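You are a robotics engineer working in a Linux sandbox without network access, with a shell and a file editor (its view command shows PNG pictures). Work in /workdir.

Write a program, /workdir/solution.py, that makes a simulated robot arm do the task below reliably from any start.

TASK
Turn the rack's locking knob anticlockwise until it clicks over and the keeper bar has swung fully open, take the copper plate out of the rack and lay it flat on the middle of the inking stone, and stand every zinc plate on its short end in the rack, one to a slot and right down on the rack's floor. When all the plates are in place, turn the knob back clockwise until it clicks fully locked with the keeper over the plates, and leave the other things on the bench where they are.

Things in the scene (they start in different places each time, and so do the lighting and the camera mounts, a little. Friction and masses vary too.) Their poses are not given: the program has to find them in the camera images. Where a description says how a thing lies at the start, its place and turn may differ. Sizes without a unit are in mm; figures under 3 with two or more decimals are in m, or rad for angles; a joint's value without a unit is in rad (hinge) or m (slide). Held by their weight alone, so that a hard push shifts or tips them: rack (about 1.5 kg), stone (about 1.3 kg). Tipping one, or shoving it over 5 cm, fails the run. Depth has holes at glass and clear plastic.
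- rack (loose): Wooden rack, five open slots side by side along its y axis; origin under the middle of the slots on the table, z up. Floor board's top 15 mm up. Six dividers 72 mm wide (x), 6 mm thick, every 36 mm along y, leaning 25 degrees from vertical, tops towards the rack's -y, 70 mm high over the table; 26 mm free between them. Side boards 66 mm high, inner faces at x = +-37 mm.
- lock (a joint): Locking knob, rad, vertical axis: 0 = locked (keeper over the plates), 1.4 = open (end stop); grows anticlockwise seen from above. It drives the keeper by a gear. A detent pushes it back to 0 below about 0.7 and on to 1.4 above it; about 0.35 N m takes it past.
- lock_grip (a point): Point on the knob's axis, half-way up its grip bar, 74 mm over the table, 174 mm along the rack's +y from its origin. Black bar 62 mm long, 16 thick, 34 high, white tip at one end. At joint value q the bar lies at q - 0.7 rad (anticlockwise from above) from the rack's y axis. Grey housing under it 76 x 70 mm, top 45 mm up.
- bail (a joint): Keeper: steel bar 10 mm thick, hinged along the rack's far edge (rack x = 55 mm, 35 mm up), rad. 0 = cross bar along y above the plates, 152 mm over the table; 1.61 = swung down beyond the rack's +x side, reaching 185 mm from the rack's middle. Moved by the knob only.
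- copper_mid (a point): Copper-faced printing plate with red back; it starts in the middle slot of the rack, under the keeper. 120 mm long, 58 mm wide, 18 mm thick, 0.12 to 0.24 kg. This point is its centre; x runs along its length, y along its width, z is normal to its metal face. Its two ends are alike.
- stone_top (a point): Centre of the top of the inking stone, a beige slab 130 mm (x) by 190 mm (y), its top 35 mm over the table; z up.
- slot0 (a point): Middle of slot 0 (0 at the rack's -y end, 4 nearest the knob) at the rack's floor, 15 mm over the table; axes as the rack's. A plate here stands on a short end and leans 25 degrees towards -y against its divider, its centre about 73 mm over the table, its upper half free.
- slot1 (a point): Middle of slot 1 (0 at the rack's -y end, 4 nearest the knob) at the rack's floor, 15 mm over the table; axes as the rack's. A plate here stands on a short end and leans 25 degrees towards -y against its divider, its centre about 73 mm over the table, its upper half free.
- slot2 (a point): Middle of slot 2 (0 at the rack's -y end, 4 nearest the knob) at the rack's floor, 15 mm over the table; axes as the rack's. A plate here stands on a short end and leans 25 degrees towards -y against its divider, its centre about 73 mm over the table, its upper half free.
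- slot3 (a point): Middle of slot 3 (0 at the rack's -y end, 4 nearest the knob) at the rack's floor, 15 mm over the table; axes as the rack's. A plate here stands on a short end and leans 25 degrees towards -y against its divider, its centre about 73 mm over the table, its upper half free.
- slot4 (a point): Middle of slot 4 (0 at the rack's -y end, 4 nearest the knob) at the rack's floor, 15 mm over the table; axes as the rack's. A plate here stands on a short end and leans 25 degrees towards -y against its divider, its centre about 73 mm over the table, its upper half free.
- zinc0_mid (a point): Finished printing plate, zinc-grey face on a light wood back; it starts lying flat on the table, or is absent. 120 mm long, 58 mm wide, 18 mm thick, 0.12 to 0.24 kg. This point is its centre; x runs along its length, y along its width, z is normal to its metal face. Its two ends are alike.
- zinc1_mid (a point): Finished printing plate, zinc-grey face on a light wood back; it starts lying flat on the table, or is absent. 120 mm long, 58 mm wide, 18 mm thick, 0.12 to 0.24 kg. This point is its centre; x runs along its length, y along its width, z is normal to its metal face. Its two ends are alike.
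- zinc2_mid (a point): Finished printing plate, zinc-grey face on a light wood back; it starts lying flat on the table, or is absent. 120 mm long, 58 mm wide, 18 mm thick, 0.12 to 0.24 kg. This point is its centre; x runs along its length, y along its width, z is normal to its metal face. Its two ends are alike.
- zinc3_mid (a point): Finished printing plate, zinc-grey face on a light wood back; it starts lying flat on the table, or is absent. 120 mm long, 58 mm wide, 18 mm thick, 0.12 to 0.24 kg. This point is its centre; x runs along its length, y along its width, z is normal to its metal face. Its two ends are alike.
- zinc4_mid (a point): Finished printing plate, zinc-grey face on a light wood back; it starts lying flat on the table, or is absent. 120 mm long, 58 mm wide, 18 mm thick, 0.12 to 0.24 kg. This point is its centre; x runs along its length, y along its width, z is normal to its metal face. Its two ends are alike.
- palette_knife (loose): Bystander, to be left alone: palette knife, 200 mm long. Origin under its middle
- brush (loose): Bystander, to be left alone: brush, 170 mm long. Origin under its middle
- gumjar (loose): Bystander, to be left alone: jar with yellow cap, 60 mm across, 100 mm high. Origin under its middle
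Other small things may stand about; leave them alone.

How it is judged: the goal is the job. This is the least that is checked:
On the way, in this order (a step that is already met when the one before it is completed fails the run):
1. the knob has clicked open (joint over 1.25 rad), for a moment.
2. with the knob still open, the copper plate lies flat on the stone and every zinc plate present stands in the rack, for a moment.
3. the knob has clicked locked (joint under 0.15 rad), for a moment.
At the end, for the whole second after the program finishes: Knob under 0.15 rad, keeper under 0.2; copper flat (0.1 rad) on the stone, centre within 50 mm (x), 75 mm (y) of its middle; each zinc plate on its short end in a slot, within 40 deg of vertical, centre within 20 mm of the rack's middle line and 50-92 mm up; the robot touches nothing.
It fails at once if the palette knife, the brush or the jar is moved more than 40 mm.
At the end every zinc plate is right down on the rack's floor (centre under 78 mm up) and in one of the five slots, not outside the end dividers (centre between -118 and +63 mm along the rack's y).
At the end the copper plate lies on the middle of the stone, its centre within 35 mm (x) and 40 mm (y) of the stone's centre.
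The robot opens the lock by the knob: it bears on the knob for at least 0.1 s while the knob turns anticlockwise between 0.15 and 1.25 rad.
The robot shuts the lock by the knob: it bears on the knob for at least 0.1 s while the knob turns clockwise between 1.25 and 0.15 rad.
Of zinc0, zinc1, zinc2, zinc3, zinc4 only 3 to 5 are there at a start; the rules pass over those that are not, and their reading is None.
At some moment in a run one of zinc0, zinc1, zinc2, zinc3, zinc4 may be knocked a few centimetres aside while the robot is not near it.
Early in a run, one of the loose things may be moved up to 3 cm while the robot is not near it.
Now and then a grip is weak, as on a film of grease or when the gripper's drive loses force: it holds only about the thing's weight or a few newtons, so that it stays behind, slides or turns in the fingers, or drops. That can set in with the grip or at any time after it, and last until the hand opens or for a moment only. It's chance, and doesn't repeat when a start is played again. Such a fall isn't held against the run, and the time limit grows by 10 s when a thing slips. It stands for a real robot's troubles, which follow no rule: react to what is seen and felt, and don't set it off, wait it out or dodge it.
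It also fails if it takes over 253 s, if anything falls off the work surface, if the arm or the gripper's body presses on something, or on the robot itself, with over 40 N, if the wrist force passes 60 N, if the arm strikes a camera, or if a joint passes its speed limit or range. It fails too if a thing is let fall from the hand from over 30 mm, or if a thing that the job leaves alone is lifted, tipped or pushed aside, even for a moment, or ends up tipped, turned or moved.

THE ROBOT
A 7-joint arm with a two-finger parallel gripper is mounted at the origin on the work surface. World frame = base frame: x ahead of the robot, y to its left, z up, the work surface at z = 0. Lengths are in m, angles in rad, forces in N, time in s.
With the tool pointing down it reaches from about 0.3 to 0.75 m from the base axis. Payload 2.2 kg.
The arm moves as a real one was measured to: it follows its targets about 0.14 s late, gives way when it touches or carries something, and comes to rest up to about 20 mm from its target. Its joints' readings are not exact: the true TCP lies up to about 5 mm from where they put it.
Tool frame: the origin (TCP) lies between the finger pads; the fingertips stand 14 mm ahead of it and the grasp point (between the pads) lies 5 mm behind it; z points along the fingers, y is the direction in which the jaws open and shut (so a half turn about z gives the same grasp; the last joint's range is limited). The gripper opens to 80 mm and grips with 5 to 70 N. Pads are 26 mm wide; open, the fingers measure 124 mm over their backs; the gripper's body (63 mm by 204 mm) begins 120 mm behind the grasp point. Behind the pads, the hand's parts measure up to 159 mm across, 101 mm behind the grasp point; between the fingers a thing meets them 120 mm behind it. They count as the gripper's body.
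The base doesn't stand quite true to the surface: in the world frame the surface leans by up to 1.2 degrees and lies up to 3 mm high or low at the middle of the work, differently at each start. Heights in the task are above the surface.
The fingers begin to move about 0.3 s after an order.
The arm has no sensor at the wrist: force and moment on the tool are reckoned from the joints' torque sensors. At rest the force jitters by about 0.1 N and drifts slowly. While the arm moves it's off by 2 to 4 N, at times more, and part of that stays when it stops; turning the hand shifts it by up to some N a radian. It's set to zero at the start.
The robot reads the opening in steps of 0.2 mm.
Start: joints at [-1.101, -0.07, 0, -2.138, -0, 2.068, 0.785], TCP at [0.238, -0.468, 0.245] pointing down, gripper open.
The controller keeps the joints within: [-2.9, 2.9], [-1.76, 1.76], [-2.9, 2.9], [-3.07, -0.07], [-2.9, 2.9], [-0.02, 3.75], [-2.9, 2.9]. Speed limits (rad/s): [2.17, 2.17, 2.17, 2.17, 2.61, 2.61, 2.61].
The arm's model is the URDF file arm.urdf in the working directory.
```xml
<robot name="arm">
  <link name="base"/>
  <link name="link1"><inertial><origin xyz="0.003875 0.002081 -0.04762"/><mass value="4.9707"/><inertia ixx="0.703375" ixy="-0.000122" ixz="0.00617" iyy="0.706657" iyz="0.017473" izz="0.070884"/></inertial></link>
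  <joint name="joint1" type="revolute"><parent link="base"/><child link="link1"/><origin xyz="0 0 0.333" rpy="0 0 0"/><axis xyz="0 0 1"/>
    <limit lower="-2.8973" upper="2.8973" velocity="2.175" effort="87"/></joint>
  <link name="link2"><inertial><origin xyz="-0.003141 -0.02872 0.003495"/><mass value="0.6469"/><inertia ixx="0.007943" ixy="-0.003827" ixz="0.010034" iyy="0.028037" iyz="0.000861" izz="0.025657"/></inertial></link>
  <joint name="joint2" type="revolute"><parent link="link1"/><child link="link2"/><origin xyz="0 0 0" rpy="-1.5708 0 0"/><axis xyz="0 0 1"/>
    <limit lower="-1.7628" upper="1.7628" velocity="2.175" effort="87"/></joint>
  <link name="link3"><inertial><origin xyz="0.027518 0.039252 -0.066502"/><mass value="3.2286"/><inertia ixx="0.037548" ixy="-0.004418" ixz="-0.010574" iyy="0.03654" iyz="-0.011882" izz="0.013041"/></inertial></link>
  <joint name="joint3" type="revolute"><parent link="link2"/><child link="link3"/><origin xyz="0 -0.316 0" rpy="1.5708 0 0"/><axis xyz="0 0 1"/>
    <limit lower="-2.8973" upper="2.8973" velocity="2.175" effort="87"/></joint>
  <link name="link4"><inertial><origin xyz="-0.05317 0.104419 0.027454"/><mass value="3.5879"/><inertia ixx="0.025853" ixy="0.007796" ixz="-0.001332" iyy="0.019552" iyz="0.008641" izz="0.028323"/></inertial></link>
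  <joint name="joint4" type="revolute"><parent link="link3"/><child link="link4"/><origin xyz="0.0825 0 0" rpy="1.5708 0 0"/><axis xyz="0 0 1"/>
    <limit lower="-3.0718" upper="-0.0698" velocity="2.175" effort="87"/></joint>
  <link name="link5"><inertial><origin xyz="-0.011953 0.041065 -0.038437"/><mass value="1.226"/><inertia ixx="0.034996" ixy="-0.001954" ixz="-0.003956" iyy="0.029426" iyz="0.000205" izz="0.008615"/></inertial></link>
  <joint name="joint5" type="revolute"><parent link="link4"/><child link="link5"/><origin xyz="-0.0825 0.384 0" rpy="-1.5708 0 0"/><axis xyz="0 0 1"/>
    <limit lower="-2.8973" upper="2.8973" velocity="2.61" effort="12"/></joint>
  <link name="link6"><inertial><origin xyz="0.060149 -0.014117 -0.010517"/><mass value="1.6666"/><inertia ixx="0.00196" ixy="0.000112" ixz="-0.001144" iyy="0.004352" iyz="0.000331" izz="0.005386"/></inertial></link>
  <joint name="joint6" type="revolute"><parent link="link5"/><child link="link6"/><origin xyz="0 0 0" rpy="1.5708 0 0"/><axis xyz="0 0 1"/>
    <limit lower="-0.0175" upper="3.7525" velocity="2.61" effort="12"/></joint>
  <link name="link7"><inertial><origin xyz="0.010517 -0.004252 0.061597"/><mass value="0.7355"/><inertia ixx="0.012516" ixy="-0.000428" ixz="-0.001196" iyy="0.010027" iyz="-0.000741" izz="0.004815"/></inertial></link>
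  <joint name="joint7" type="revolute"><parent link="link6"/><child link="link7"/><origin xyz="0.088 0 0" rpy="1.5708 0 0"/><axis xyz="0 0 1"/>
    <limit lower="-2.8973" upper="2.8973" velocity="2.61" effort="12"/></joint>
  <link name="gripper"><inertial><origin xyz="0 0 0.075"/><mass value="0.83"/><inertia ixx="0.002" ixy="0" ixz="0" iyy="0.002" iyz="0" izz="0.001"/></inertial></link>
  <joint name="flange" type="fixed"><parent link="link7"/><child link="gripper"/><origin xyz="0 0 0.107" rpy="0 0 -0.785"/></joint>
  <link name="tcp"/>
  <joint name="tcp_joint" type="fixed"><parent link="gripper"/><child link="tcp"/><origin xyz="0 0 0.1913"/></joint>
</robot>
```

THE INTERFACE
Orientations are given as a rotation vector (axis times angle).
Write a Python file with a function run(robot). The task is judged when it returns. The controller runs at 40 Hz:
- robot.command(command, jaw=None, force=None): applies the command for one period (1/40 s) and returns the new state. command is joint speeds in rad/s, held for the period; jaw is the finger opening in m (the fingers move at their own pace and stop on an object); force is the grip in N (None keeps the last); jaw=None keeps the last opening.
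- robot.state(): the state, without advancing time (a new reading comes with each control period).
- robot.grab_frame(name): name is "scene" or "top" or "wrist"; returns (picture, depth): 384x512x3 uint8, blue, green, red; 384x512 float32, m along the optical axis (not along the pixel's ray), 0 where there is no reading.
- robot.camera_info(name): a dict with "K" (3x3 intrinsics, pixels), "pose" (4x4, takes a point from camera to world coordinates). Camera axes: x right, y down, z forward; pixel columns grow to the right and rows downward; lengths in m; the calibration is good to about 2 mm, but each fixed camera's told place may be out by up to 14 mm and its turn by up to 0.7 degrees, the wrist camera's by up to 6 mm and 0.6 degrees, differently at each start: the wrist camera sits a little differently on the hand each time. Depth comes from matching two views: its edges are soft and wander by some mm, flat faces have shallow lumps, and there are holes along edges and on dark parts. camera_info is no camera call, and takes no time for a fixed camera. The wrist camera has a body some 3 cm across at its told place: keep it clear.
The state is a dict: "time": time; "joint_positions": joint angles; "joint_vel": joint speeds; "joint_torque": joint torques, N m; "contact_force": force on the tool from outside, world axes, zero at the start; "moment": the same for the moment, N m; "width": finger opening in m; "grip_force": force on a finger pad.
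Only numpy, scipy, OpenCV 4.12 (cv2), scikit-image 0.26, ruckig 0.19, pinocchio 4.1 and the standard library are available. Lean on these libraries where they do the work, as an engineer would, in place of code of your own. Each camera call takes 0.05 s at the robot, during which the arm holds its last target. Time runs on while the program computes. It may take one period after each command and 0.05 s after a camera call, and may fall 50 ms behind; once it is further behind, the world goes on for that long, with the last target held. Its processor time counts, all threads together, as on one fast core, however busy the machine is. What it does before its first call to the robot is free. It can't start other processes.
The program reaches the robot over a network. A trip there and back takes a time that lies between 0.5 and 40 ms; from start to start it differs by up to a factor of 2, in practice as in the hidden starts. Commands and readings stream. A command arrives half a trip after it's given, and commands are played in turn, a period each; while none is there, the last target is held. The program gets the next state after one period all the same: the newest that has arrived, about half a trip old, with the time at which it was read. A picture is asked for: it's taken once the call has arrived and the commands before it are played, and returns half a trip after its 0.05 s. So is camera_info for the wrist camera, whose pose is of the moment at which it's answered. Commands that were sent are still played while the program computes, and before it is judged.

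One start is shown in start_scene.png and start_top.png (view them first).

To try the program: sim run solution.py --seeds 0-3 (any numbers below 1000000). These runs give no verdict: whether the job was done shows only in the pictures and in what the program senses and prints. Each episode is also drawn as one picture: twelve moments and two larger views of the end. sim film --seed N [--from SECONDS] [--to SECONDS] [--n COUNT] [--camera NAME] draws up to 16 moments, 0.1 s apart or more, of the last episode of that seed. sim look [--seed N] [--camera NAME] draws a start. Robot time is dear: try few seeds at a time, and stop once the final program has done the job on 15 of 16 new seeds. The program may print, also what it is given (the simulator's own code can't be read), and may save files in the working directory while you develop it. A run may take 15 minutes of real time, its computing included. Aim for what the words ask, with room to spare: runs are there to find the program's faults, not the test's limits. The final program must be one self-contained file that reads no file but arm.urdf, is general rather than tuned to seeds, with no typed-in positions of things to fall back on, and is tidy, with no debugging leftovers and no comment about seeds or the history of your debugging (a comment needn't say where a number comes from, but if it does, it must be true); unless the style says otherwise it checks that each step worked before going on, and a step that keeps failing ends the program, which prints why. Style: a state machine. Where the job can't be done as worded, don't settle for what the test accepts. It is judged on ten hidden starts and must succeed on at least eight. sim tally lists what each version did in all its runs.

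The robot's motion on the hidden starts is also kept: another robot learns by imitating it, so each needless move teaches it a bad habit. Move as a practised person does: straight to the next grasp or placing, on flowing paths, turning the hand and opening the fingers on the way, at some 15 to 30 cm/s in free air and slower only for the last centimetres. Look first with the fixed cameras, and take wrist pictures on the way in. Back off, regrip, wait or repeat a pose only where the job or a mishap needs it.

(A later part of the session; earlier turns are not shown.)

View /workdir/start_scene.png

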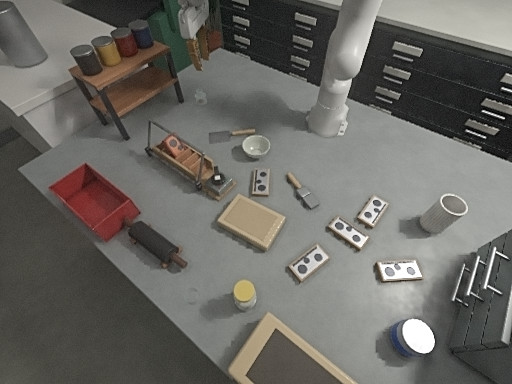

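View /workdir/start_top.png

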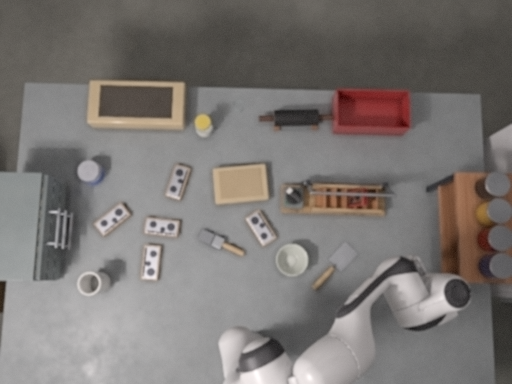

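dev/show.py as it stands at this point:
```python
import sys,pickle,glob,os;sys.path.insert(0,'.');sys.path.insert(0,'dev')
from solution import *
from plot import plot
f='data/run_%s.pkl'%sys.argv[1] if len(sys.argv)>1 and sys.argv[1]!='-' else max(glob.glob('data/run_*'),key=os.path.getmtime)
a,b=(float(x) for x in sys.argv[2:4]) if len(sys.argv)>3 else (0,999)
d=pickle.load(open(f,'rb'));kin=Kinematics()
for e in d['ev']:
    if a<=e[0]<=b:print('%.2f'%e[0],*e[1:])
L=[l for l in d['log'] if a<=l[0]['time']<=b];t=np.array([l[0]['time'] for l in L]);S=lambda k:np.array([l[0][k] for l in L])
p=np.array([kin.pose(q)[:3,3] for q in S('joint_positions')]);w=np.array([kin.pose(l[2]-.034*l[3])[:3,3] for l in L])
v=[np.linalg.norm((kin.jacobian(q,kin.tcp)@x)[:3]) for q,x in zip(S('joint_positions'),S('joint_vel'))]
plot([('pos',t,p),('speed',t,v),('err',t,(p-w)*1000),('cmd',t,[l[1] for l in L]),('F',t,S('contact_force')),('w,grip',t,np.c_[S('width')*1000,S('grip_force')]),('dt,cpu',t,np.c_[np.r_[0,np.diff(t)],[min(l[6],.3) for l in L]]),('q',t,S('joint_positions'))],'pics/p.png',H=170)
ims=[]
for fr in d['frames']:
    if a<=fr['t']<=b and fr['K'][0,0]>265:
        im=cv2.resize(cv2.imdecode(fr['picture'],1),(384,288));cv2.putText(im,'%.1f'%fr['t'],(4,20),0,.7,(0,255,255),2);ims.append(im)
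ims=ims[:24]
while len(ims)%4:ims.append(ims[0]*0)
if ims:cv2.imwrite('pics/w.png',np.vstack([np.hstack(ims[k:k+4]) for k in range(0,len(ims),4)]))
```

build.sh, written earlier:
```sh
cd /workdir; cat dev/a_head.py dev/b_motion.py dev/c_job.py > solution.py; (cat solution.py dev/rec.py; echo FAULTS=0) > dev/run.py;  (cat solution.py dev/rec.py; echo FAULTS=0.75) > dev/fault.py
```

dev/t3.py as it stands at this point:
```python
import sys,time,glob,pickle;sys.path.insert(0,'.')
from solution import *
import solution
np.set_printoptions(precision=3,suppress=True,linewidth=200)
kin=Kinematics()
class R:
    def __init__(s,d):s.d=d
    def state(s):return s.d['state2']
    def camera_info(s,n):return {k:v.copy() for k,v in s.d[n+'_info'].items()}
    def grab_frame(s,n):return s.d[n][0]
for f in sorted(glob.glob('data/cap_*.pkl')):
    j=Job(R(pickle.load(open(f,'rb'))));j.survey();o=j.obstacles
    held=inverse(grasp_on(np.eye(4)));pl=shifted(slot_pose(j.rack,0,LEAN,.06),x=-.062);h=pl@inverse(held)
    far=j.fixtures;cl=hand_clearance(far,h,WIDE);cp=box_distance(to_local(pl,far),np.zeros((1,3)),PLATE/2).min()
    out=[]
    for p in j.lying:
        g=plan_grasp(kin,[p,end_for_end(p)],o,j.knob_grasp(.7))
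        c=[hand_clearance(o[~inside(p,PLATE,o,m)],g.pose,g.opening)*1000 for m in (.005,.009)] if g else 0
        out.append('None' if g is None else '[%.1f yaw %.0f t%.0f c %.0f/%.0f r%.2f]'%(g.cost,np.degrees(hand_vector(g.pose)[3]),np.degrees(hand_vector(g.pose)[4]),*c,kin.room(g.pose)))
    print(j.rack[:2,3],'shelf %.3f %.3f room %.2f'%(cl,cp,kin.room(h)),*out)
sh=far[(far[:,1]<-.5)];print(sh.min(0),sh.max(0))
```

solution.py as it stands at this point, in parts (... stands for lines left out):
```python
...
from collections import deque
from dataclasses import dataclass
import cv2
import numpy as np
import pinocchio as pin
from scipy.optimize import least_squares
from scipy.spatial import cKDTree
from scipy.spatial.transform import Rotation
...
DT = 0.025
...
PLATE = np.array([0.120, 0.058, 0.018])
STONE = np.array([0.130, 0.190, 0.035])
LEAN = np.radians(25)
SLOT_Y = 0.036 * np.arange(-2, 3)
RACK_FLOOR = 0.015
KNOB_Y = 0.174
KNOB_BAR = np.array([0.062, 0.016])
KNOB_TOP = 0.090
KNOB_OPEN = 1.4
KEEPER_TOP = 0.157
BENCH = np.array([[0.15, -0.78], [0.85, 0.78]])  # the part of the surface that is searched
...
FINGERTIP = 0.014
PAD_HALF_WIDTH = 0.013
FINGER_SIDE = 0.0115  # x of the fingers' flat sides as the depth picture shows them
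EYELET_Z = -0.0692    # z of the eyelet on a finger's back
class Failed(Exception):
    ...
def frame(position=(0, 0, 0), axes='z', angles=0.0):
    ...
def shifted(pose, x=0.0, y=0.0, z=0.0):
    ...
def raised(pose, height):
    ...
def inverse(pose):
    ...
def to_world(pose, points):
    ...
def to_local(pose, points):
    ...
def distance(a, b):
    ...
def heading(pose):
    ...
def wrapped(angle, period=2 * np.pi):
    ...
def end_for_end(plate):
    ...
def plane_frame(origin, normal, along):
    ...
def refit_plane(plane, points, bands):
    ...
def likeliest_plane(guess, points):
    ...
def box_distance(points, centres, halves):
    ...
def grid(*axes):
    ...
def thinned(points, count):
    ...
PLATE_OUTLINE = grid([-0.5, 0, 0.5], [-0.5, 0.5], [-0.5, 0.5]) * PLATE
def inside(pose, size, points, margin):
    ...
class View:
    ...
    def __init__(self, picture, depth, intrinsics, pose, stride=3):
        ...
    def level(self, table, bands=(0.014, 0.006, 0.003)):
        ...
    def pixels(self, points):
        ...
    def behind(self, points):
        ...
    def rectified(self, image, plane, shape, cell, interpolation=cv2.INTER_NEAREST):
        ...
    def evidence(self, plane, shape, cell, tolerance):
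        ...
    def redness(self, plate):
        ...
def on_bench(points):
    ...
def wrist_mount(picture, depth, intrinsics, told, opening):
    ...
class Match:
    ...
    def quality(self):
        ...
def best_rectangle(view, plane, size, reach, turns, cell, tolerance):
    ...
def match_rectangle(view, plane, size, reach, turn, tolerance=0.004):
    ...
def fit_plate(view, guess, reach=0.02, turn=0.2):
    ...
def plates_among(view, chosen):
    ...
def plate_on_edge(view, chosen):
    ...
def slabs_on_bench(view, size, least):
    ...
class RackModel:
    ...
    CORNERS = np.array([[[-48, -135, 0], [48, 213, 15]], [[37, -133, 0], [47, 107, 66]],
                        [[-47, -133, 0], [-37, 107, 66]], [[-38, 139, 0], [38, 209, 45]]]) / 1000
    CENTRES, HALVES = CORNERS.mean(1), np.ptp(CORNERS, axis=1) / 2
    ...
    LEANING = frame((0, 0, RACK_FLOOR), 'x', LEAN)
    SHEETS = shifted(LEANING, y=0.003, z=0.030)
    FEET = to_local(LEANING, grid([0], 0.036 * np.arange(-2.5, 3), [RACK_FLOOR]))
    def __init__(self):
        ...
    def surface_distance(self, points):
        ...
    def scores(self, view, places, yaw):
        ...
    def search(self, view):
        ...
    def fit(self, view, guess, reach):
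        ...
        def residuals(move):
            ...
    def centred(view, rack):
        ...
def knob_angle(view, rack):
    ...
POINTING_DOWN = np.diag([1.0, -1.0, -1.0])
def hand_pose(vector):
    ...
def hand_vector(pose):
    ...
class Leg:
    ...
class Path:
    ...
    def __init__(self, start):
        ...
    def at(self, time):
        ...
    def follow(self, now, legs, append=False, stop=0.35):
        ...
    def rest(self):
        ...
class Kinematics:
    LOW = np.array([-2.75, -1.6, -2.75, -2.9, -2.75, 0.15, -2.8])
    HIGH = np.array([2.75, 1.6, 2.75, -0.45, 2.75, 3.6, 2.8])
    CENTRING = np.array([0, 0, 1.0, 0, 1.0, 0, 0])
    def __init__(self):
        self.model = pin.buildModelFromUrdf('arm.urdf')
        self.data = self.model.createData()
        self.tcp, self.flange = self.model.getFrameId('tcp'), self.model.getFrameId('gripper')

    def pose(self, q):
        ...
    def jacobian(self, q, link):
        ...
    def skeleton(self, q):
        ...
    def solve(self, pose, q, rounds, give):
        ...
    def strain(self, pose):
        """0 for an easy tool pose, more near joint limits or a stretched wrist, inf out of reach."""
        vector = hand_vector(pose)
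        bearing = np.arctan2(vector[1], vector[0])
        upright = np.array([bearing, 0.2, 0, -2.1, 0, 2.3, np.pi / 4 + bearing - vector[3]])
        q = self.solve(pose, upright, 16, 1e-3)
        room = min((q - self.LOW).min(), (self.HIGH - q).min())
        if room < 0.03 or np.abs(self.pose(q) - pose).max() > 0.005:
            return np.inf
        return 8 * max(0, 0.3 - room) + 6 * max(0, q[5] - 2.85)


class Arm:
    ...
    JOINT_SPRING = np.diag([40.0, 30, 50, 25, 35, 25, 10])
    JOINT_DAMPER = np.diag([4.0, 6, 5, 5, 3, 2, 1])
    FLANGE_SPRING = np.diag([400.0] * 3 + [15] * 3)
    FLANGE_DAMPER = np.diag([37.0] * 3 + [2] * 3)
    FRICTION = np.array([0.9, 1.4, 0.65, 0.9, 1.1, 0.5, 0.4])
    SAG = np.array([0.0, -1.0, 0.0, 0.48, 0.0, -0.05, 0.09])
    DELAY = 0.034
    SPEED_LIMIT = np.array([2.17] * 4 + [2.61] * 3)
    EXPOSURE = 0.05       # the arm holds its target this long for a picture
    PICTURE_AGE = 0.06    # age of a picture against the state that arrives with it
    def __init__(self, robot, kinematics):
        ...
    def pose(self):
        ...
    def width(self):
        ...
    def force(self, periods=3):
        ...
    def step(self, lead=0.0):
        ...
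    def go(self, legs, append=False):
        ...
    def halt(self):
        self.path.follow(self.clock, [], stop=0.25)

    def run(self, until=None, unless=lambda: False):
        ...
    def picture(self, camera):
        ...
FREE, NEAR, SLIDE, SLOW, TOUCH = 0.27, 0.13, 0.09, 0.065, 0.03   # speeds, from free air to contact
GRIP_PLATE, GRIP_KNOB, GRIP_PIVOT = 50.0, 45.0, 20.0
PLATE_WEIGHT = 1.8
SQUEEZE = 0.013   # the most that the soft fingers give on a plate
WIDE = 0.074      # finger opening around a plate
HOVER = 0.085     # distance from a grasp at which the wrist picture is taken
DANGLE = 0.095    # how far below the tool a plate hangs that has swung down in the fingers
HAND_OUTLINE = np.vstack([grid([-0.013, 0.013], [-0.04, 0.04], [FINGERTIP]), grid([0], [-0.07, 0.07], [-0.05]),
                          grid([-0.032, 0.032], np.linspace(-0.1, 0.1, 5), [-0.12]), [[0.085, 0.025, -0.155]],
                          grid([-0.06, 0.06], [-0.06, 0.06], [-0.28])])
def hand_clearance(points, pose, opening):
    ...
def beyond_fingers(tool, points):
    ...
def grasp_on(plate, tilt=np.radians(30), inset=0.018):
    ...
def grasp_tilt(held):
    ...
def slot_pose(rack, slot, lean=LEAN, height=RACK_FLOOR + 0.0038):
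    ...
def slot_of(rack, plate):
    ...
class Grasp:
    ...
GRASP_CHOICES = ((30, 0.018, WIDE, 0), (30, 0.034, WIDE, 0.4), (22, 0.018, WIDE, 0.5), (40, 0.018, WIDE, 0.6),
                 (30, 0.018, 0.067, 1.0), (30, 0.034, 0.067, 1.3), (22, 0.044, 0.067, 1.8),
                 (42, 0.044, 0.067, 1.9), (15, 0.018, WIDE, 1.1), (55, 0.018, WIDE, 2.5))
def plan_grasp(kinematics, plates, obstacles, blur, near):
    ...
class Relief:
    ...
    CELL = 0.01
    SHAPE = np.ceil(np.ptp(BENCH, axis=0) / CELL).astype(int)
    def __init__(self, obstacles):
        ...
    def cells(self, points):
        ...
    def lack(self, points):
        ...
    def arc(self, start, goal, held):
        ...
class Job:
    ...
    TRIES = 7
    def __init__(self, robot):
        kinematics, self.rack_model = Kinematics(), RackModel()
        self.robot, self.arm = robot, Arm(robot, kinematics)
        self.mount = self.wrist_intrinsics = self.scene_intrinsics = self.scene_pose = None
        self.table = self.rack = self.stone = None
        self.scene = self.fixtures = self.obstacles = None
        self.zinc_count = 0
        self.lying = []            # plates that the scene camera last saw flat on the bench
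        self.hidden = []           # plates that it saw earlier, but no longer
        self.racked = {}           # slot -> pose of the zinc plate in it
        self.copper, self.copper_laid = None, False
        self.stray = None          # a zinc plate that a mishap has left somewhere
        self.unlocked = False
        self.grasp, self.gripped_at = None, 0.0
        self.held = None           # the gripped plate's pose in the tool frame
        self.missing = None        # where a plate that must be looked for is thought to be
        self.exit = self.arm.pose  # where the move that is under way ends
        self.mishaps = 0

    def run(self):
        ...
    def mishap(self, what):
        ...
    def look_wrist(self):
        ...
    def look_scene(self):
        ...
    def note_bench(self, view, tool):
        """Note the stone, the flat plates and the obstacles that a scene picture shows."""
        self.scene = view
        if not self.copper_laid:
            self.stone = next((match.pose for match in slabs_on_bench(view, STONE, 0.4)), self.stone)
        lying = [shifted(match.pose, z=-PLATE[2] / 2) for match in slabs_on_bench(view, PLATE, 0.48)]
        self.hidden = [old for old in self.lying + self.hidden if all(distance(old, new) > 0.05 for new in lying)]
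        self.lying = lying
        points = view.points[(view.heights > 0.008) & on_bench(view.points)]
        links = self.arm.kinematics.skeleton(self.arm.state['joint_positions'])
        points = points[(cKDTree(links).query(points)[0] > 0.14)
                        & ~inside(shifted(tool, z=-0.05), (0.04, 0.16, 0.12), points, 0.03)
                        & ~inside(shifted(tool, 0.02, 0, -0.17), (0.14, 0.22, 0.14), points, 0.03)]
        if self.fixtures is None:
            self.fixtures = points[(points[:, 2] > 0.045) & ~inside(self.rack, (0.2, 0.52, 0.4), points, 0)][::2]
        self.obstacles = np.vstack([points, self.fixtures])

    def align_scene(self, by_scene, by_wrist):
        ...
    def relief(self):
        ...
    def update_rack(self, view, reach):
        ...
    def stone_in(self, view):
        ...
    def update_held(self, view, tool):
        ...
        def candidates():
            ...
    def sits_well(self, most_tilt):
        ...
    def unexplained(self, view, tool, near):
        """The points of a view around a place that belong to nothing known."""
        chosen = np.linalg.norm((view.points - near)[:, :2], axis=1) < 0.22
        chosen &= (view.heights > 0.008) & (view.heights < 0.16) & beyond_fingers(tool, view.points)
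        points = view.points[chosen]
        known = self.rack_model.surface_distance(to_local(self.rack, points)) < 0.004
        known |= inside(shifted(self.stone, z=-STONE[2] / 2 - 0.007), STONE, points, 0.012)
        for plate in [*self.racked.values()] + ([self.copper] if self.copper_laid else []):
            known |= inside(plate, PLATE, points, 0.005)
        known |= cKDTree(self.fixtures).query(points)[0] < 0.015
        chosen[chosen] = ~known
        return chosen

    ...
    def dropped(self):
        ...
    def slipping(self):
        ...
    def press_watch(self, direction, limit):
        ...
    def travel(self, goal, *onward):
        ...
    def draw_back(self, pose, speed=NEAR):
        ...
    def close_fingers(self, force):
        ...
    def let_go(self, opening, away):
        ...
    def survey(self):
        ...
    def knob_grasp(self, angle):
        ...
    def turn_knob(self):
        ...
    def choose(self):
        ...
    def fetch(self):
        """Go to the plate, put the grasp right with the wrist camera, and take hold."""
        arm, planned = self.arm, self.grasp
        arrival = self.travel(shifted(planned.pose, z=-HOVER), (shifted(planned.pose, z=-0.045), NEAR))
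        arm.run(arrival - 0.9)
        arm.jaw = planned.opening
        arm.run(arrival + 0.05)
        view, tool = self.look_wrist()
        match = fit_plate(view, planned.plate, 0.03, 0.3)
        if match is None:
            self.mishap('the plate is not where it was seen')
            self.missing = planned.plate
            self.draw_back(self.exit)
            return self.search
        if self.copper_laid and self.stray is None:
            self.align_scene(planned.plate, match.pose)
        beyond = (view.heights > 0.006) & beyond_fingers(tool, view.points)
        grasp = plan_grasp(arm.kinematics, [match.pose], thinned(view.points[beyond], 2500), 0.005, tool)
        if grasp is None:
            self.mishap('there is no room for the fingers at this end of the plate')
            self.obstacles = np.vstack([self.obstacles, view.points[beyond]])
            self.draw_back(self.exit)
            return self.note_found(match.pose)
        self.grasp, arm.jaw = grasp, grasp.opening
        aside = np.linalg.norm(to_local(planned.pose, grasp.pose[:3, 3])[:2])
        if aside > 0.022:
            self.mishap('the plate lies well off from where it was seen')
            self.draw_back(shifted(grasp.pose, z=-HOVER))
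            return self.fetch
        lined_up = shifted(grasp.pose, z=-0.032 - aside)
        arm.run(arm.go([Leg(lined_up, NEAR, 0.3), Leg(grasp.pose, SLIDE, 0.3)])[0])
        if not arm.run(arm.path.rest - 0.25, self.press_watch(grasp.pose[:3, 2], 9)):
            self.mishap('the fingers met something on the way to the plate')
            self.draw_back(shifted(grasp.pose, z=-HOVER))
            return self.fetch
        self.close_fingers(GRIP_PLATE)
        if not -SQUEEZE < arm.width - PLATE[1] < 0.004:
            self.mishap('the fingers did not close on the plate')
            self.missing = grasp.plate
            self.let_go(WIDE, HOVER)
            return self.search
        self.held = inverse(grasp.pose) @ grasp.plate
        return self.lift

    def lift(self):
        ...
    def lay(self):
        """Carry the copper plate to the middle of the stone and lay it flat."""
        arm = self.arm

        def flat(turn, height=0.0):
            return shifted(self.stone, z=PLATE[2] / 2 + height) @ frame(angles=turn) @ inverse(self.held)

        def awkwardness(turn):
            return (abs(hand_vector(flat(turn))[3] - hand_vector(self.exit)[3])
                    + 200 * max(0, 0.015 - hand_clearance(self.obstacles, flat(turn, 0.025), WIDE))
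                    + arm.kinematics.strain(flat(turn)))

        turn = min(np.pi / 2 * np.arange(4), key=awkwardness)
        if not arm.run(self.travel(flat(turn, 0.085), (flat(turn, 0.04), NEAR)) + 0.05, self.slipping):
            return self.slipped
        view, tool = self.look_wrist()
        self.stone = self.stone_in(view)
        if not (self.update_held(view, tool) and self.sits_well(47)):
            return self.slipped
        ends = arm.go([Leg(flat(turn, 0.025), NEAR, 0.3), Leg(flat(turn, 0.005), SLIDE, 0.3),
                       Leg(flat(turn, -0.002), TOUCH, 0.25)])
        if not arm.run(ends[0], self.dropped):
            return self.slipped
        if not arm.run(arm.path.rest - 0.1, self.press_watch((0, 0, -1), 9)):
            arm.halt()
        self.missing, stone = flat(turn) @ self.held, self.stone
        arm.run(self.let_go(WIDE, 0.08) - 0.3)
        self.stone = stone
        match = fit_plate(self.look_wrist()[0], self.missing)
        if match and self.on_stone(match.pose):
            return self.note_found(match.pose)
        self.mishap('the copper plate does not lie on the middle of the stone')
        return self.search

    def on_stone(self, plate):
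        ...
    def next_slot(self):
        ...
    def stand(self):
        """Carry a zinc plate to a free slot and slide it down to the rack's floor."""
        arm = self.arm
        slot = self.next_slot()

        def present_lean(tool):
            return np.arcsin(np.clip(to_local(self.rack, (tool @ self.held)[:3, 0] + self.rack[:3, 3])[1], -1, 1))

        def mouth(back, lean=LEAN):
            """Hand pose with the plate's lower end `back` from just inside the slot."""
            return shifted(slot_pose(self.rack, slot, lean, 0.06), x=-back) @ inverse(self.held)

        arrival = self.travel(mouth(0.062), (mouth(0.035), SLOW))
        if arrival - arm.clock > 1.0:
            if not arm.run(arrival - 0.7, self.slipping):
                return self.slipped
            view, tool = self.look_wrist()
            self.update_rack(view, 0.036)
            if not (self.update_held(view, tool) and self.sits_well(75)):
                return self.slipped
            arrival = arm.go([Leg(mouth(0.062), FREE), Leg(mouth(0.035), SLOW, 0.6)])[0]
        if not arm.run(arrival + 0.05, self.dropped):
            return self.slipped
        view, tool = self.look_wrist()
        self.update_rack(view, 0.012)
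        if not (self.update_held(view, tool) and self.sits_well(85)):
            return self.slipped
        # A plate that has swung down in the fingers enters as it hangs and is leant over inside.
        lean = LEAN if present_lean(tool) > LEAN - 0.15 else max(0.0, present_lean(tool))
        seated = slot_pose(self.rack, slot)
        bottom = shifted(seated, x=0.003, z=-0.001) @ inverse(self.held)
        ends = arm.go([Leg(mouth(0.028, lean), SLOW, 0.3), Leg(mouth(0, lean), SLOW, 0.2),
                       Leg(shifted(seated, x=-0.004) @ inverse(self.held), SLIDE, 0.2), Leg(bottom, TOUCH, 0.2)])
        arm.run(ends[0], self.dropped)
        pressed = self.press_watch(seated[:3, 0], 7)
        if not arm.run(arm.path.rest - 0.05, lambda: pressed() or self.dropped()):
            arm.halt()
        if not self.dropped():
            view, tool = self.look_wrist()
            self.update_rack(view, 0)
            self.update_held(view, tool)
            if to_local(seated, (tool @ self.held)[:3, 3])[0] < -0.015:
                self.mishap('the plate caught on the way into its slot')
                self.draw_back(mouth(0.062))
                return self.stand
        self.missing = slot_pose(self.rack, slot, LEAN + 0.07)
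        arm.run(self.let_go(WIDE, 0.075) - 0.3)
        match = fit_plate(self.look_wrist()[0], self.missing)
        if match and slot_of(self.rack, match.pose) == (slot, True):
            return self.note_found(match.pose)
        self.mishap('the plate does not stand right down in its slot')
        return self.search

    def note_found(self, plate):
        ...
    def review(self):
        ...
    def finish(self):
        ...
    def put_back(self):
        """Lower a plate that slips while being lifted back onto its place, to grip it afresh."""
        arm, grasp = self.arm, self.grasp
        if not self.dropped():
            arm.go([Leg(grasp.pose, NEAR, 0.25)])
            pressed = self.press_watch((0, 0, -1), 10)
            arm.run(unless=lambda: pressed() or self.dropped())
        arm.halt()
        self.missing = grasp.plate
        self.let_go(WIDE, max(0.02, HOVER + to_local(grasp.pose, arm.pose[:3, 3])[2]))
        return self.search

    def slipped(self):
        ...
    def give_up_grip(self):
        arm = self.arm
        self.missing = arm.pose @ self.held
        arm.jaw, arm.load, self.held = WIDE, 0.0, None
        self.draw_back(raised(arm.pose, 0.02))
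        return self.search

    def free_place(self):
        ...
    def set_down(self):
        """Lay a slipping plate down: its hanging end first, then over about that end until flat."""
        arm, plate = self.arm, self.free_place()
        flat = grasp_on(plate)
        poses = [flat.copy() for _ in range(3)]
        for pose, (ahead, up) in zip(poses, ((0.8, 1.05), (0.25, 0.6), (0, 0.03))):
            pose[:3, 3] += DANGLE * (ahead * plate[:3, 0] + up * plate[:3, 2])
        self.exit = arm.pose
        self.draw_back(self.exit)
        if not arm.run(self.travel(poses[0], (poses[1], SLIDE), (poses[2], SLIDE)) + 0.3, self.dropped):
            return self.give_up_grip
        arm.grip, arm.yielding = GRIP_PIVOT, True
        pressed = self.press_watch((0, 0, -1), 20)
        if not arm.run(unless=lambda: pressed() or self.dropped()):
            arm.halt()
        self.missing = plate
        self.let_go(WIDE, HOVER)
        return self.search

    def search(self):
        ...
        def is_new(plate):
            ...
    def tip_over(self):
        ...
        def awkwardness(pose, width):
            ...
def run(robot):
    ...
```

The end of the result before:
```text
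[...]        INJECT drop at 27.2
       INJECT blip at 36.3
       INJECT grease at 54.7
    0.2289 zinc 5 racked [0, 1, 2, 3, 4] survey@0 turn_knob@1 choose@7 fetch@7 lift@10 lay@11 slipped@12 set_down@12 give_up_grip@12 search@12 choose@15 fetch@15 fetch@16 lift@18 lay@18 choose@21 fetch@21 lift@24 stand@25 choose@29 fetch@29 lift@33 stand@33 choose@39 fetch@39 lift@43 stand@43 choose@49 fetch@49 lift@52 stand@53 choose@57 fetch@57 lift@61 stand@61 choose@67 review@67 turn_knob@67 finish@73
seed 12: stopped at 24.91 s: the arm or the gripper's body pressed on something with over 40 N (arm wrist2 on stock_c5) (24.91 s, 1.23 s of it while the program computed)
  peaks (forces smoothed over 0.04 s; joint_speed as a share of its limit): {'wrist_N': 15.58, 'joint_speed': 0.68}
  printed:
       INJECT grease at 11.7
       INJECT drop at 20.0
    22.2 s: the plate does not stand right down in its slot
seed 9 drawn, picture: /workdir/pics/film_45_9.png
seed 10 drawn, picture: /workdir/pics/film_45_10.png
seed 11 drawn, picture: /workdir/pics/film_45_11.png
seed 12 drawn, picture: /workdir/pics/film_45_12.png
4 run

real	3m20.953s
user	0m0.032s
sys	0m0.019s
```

```bash
cd /workdir; ls data/run*; sim film --seed 12 --from 19.5 --to 24.9 --n 12; python dev/show.py 0.3017 14 20 | grep -v held; python dev/show.py 0.3017 36 46
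```

View /workdir/pics/film_45_12.png

View /workdir/pics/w.png

View /workdir/pics/p.png

```text
data/run_0.2289.pkl
data/run_0.2794.pkl
data/run_0.3017.pkl
picture: /workdir/pics/part_1_12.png
14.53 fit_plate d=[1.7, -1.2, 0.5] cover 0.93 gaps 0.04 spill 0.00 rackframe [60.0, 357.5, 43.7] nz 89.3
14.53 STATE choose
14.53 plan_grasp cost 1.67 open 0.074 vec [ 0.401  0.258  0.026  3.218  0.531 -0.015]
14.53 STATE fetch
16.48 fit_plate d=[-37.9, 16.6, 3.2] cover 0.90 gaps 0.06 spill 0.01 rackframe [-287.9, 466.2, 12.4] nz 89.7
16.48 plan_grasp cost 0.09 open 0.074 vec [4.400e-01 2.450e-01 2.900e-02 3.234e+00 5.290e-01 2.000e-03]
16.48 mishap the plate lies well off from where it was seen
16.48 STATE fetch
17.50 fit_plate d=[-1.8, -0.1, -0.9] cover 0.91 gaps 0.04 spill 0.00 rackframe [-286.2, 467.0, 11.4] nz 89.5
17.50 plan_grasp cost 0.09 open 0.074 vec [ 0.441  0.244  0.028  3.209  0.53  -0.007]
18.75 STATE lift
19.28 fit_plate d=[1.2, 1.2, -0.2] cover 0.89 gaps 0.04 spill 0.00 rackframe [-287.3, 466.1, 48.6] nz 89.4
19.28 STATE stand
36.65 STATE slipped
36.65 mishap the plate slips in the fingers
36.65 STATE set_down
37.08 STATE give_up_grip
37.08 STATE search
38.10 fit d=[1.4, -0.2, -0.4] yaw -0.005
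38.15 fit_plate d=[0.1, -0.1, 0.1] cover 0.97 gaps 0.01 spill 0.30 rackframe [-151.2, 204.1, 9.4] nz 88.9
38.15 fit_plate d=[-0.1, -0.4, -0.7] cover 0.97 gaps 0.01 spill 0.33 rackframe [-196.2, 237.5, 9.5] nz 89.5
38.15 fit_plate d=[1.3, -1.8, -1.5] cover 0.62 gaps 0.01 spill 0.22 rackframe [-8.6, 185.0, 41.2] nz 1.2
38.15 fit_plate None
38.15 fit_plate d=[0.8, -1.4, 6.1] cover 0.57 gaps 0.01 spill 0.08 rackframe [-140.5, 261.0, -2.3] nz 11.0
38.15 fit_plate None
38.20 fit_plate None
38.20 STATE choose
38.20 plan_grasp cost 7.18 open 0.074 vec [ 0.46  -0.058  0.027  0.579  0.517  0.02 ]
38.20 STATE fetch
39.81 fit_plate d=[-4.2, 2.3, -1.3] cover 0.97 gaps 0.01 spill 0.31 rackframe [-155.7, 202.4, 8.0] nz 89.3
39.81 plan_grasp cost 7.12 open 0.074 vec [ 0.457 -0.058  0.025  0.601  0.374  0.008]
41.68 mishap the fingers did not close on the plate
42.69 STATE search
44.06 fit_plate d=[0.1, 1.1, -0.2] cover 0.86 gaps 0.03 spill 0.00 rackframe [-115.0, 182.0, 8.3] nz 89.2
44.06 fit_plate d=[0.0, -0.1, -0.0] cover 0.84 gaps 0.02 spill 0.00 rackframe [-201.5, 247.2, 7.7] nz 89.4
44.06 fit_plate d=[-0.1, 0.2, 0.6] cover 0.45 gaps 0.03 spill 0.14 rackframe [-12.1, 187.3, 39.0] nz 2.2
44.06 fit_plate None
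44.06 fit_plate None
44.11 STATE choose
44.11 plan_grasp cost 0.45 open 0.074 vec [ 0.501 -0.099  0.025  1.185  0.523  0.016]
44.11 STATE fetch
45.04 fit_plate d=[-3.0, -1.2, -0.0] cover 0.91 gaps 0.04 spill 0.00 rackframe [-114.1, 178.9, 8.3] nz 89.4
45.04 plan_grasp cost 0.09 open 0.074 vec [ 0.501 -0.102  0.025  1.202  0.522  0.012]
```

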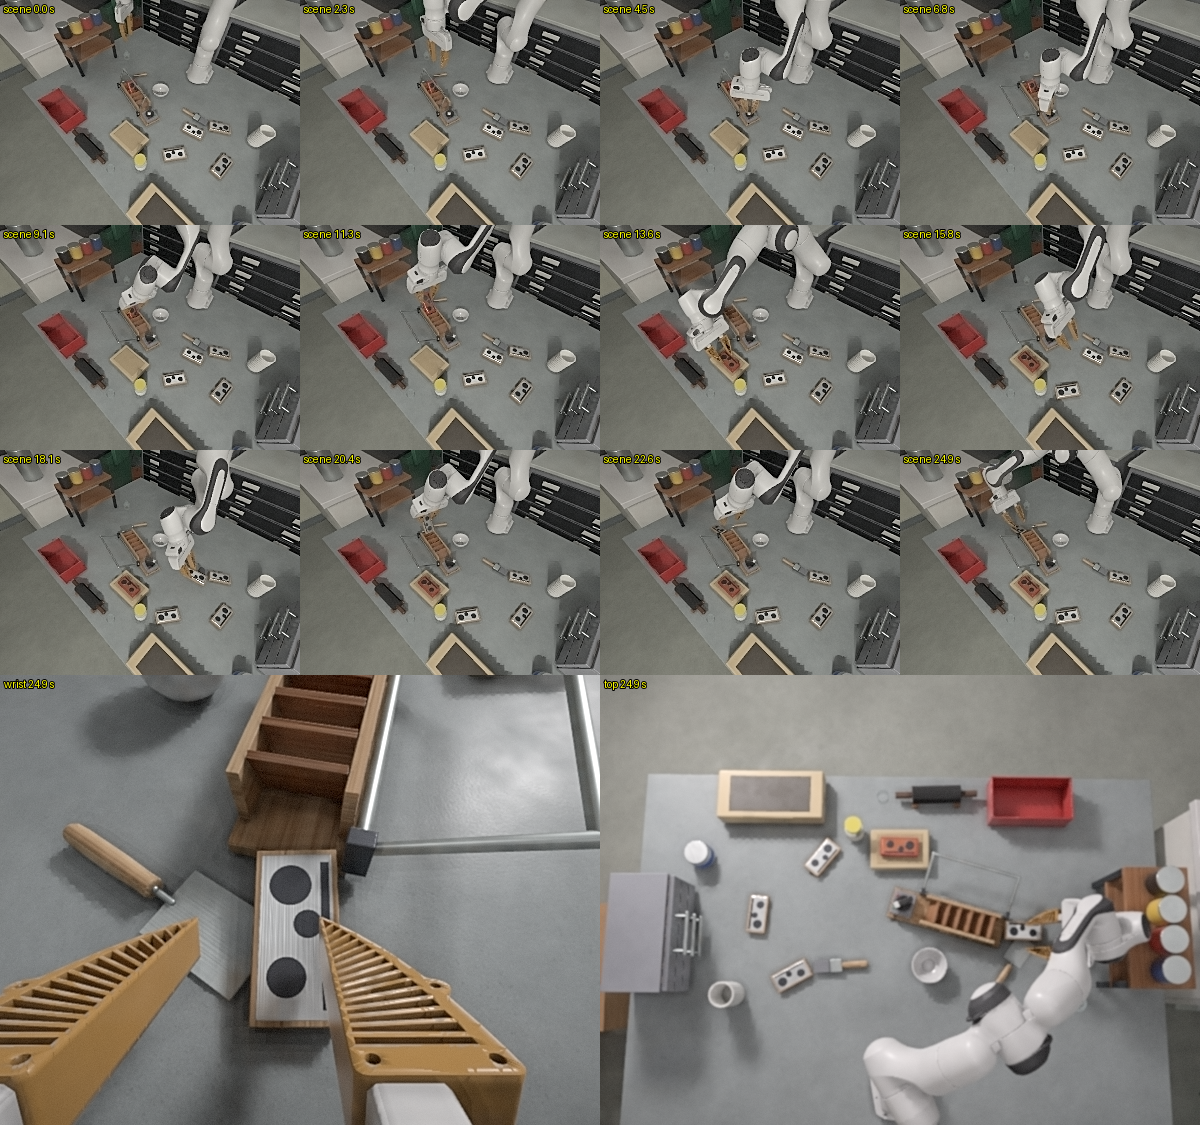

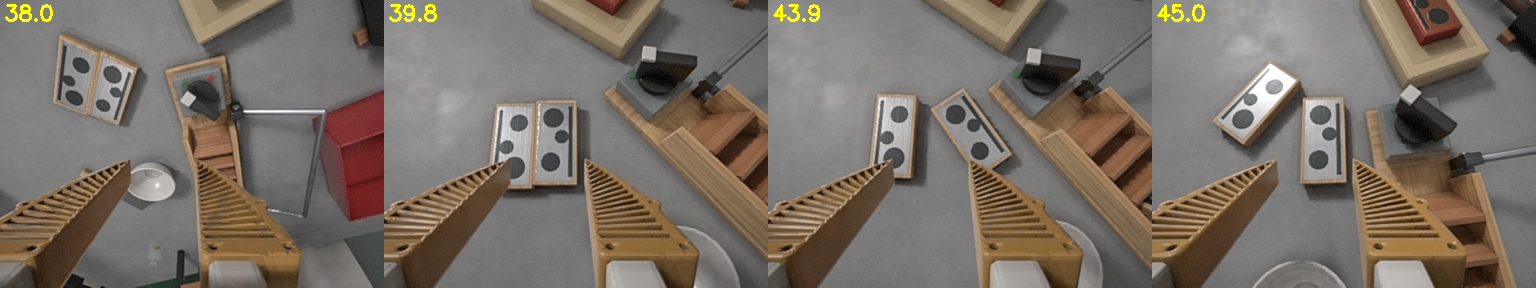

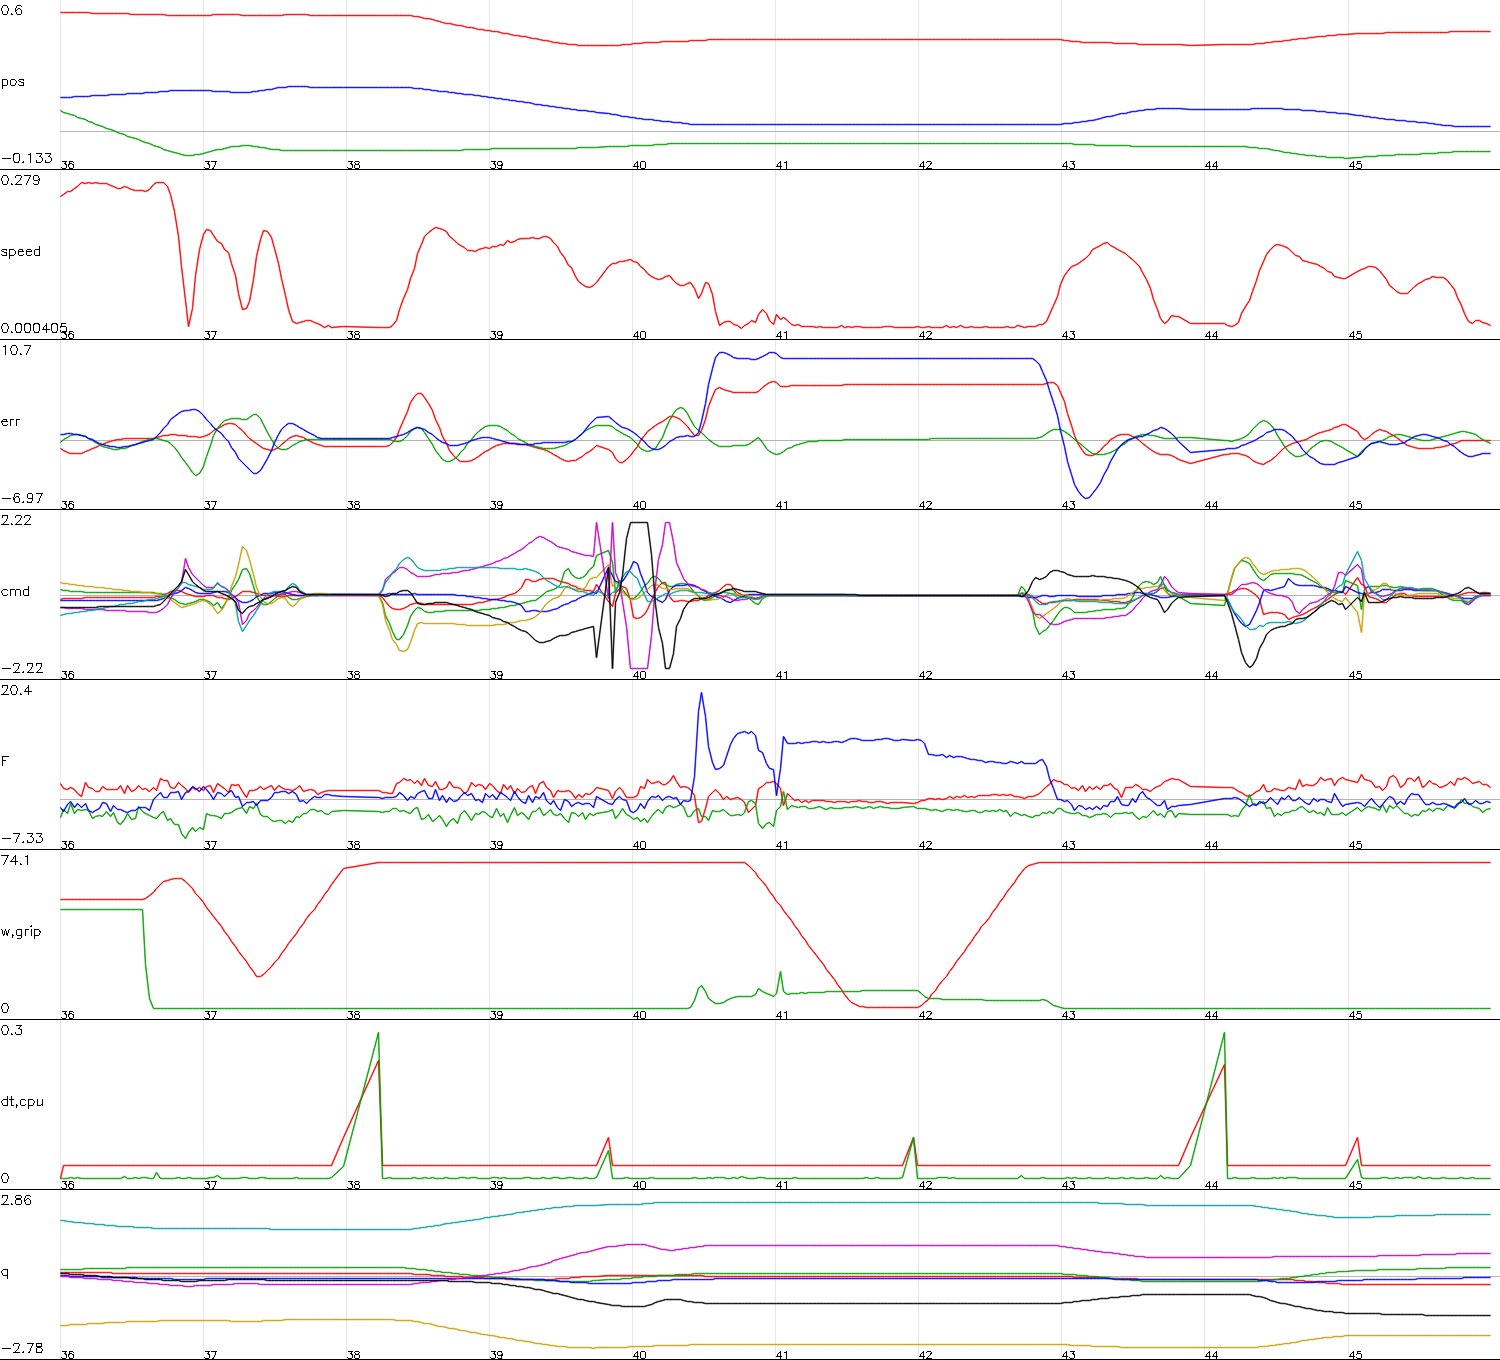

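```bash
cd /workdir; python - <<'E'
def rep(a,b):
    global s
    assert s.count(a)==1,(a,s.count(a));s=s.replace(a,b)
p='dev/b_motion.py';s=open(p).read()
rep('''        """0 for an easy tool pose, more near joint limits or a stretched wrist, inf out of reach."""''','''        """0 for an easy tool pose, inf for an impossible one; it grows as a joint nears its limit,
        the wrist stretches out, or a link nears the fixtures."""''')
rep('''        if room < 0.03 or np.abs(self.pose(q) - pose).max() > 0.005:
            return np.inf
        return 8 * max(0, 0.3 - room) + 6 * max(0, q[5] - 2.85)
''','''        gap = self.fixtures.query(self.skeleton(q), distance_upper_bound=0.15)[0].min()
        if room < 0.03 or gap < 0.1 or np.abs(self.pose(q) - pose).max() > 0.005:
            return np.inf
        return 8 * max(0, 0.3 - room) + 6 * max(0, q[5] - 2.85) + 60 * max(0, 0.15 - gap)
''')
rep("self.model.getFrameId('gripper')\n","self.model.getFrameId('gripper')\n        self.fixtures = None   # tree of points on the tall things about the bench\n")
rep('''        haste =''','''        if not self.yielding and np.linalg.norm(kin.jacobian(self.wanted, kin.tcp)[:3] @ error) > 0.03:
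            raise Failed('something blocks the arm')
        haste =''')
rep('''        self.path.follow(self.clock, [], stop=0.25)
''','''        """Start to brake; returns the pose at which the hand will stand."""
        self.path.follow(self.clock, [], stop=0.3)
        return hand_pose(self.path.at(self.path.rest))
''')
open(p,'w').write(s)
p='dev/c_job.py';s=open(p).read()
rep('''        if self.fixtures is None:
            self.fixtures = points[(points[:, 2] > 0.045) & ~inside(self.rack, (0.2, 0.52, 0.4), points, 0)][::2]
        self.obstacles = np.vstack([points, self.fixtures])
''','''        if kinematics.fixtures is None:
            tall = (points[:, 2] > 0.045) & ~inside(self.rack, (0.2, 0.52, 0.4), points, 0)
            kinematics.fixtures = cKDTree(points[tall][::2])
        self.obstacles = np.vstack([points, kinematics.fixtures.data])
''')
rep("        self.scene = view\n","        self.scene, kinematics = view, self.arm.kinematics\n")
rep("links = self.arm.kinematics.skeleton","links = kinematics.skeleton")
rep("self.scene = self.fixtures = self.obstacles = None","self.scene = self.obstacles = None")
rep("cKDTree(self.fixtures).query","self.arm.kinematics.fixtures.query")
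rep('''        self.missing = arm.pose @ self.held
        arm.jaw, arm.load, self.held = WIDE, 0.0, None
        self.draw_back(raised(arm.pose, 0.02))
''','''        stop = arm.halt()
        self.missing = stop @ self.held
        arm.jaw, arm.load, self.held = WIDE, 0.0, None
        self.draw_back(raised(stop, max(0.0, 0.13 - stop[2, 3])))
''')
rep('''        self.exit = arm.pose
        self.draw_back(self.exit)
''','''        self.exit = arm.halt()
''')
rep('''        arm.halt()
        self.missing = grasp.plate
        self.let_go(WIDE, max(0.02, HOVER + to_local(grasp.pose, arm.pose[:3, 3])[2]))
''','''        self.missing = grasp.plate
        self.let_go(WIDE, max(0.02, HOVER + to_local(grasp.pose, arm.halt()[:3, 3])[2]))
''')
open(p,'w').write(s)
E
sed -i 's/far=j.fixtures;/far=j.arm.kinematics.fixtures.data;/' dev/t3.py
sed -i 's/g=plan_grasp(kin,/g=plan_grasp(j.arm.kinematics,/; s/for GIVE in .*/for GIVE in [.12]:/; s/TT.append(/CC.append(g.cost);TT.append(/; s/^J=\[\]/J=[];CC=[]/' dev/t5.py; echo 'print(np.sort(CC)[-12:])' >> dev/t5.py
cat > dev/edge_tail.py <<'E'
FAULTS=0
_choose=Job.choose
def choose(self):
    if getattr(self,'staged',0): return _choose(self)
    self.staged=1;a=self.arm
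    a.run(self.travel(shifted(grasp_on(self.copper),z=-HOVER))+.4);P=fit_plate(self.look_wrist()[0],self.copper,.03,.3).pose
    z=np.array([1,-1,0])/2**.5;opts=[]
    for sg in (1,-1):
        H=np.eye(4);y=np.array([0,0,sg]);H[:3]=np.c_[np.cross(y,z),y,z,(-.05,.018,0)];opts.append(H)
    H=min(opts,key=lambda H:a.kinematics.strain(P@H));a.jaw=.045
    self.travel(shifted(P@H,z=-.07),(P@H,SLOW));a.run();self.close_fingers(50)
    self.held=inverse(H);self.draw_back(shifted(P,x=-.11)@H);a.run()
    F=self.free_place();G=min((F@frame((0,0,.021),'ZX',(t,np.pi/2))@H for t in np.arange(8)*np.pi/4),key=lambda G:a.kinematics.strain(G)-100*hand_clearance(self.obstacles,G,.05))
    self.travel(raised(G,.09),(G,SLOW));a.run();self.missing=G@self.held;self.let_go(.05,.1);a.run();a.jaw=WIDE
    return self.search
Job.choose=choose
_stand=Job.stand
def stand(self):
    if len(self.racked)>=2: raise Failed('enough')
    if self.mishaps==0:
        self.arm.grip=5;self.slipping=self.dropped
    return _stand(self)
Job.stand=stand
GRASP_CHOICES=((30,.018,WIDE,0),)+GRASP_CHOICES
_plan=plan_grasp
def plan_grasp(k,plates,*r):
    global GRASP_CHOICES
    GRASP_CHOICES=((30,.046 if plates[0][2,3]<.03 else .018,WIDE,0),)+GRASP_CHOICES[2:] if len(GRASP_CHOICES)>10 else ((30,.046 if plates[0][2,3]<.03 else .018,WIDE,0),)+GRASP_CHOICES[1:]
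    return _plan(k,plates,*r)
E
echo 'cat solution.py dev/rec.py dev/edge_tail.py > dev/edge.py' >> dev/build.sh
sh dev/build.sh; OMP_NUM_THREADS=1 python dev/t5.py; rm data/run_*; sim run dev/edge.py --seeds 1-2
```

```text
0.12 [[0.02  0.02  0.02  0.021 0.025 0.037 0.055]
 [0.693 0.699 0.73  0.73  0.805 0.926 1.108]
 [0.387 0.413 0.467 0.496 0.522 1.122 1.334]
 [0.003 0.003 0.003 0.005 0.005 0.014 0.059]] [1.077 0.887 0.371 2.693 2.035 2.98  2.599] (array([15, 22, 30, 40]), array([13,  9, 78,  1]))
[2.365 2.379 2.388 2.408 2.506 2.609 2.631 2.67  2.876 3.192 3.315 3.939]
seed 1: ran (24.56 s, 0.45 s of it while the program computed)
  peaks (forces smoothed over 0.04 s; joint_speed as a share of its limit): {'wrist_N': 5.15, 'joint_speed': 0.51}
  printed:
    23.0 s: the plate has come to stand on an edge
    Traceback (most recent call last):
      File "/workdir/dev/edge.py", line 1482, in run
        ev('STATE',state.__name__);seq.append('%s@%.0f'%(state.__name__,robot.state()['time']));state=state()
                                                                                                      ~~~~~^^
      File "/workdir/dev/edge.py", line 1392, in tip_over
        plate = self.missing if self.missing[2, 1] > 0 else self.missing @ POINTING_DOWN
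                                                            ~~~~~~~~~~~~~^~~~~~~~~~~~~~~
    ValueError: matmul: Input operand 1 has a mismatch in its core dimension 0, with gufunc signature (n?,k),(k,m?)->(n?,m?) (size 3 is different from 4)
    
    0.2653 zinc 3 racked [] survey@0 turn_knob@0 choose@6 search@22 choose@23 tip_over@23
seed 2: ran (69.8 s, 0.88 s of it while the program computed)
  peaks (forces smoothed over 0.04 s; joint_speed as a share of its limit): {'wrist_N': 7.86, 'joint_speed': 0.62}
  printed:
    23.3 s: the plate has come to stand on an edge
    43.2 s: the plate slips or snags as it is lifted
    55.8 s: the plate lies well off from where it was seen
    Stopped: something blocks the arm
    0.2481 zinc 3 racked [2, 3] survey@0 turn_knob@0 choose@7 search@23 choose@23 tip_over@23 search@32 choose@33 fetch@33 lift@35 lay@36 choose@41 fetch@41 lift@43 put_back@43 search@44 choose@46 fetch@46 lift@47 stand@48 choose@53 fetch@53 fetch@56 lift@58 stand@59 choose@64 fetch@64
seed 1 drawn, picture: /workdir/pics/film_47_1.png
seed 2 drawn, picture: /workdir/pics/film_47_2.png
2 run
```

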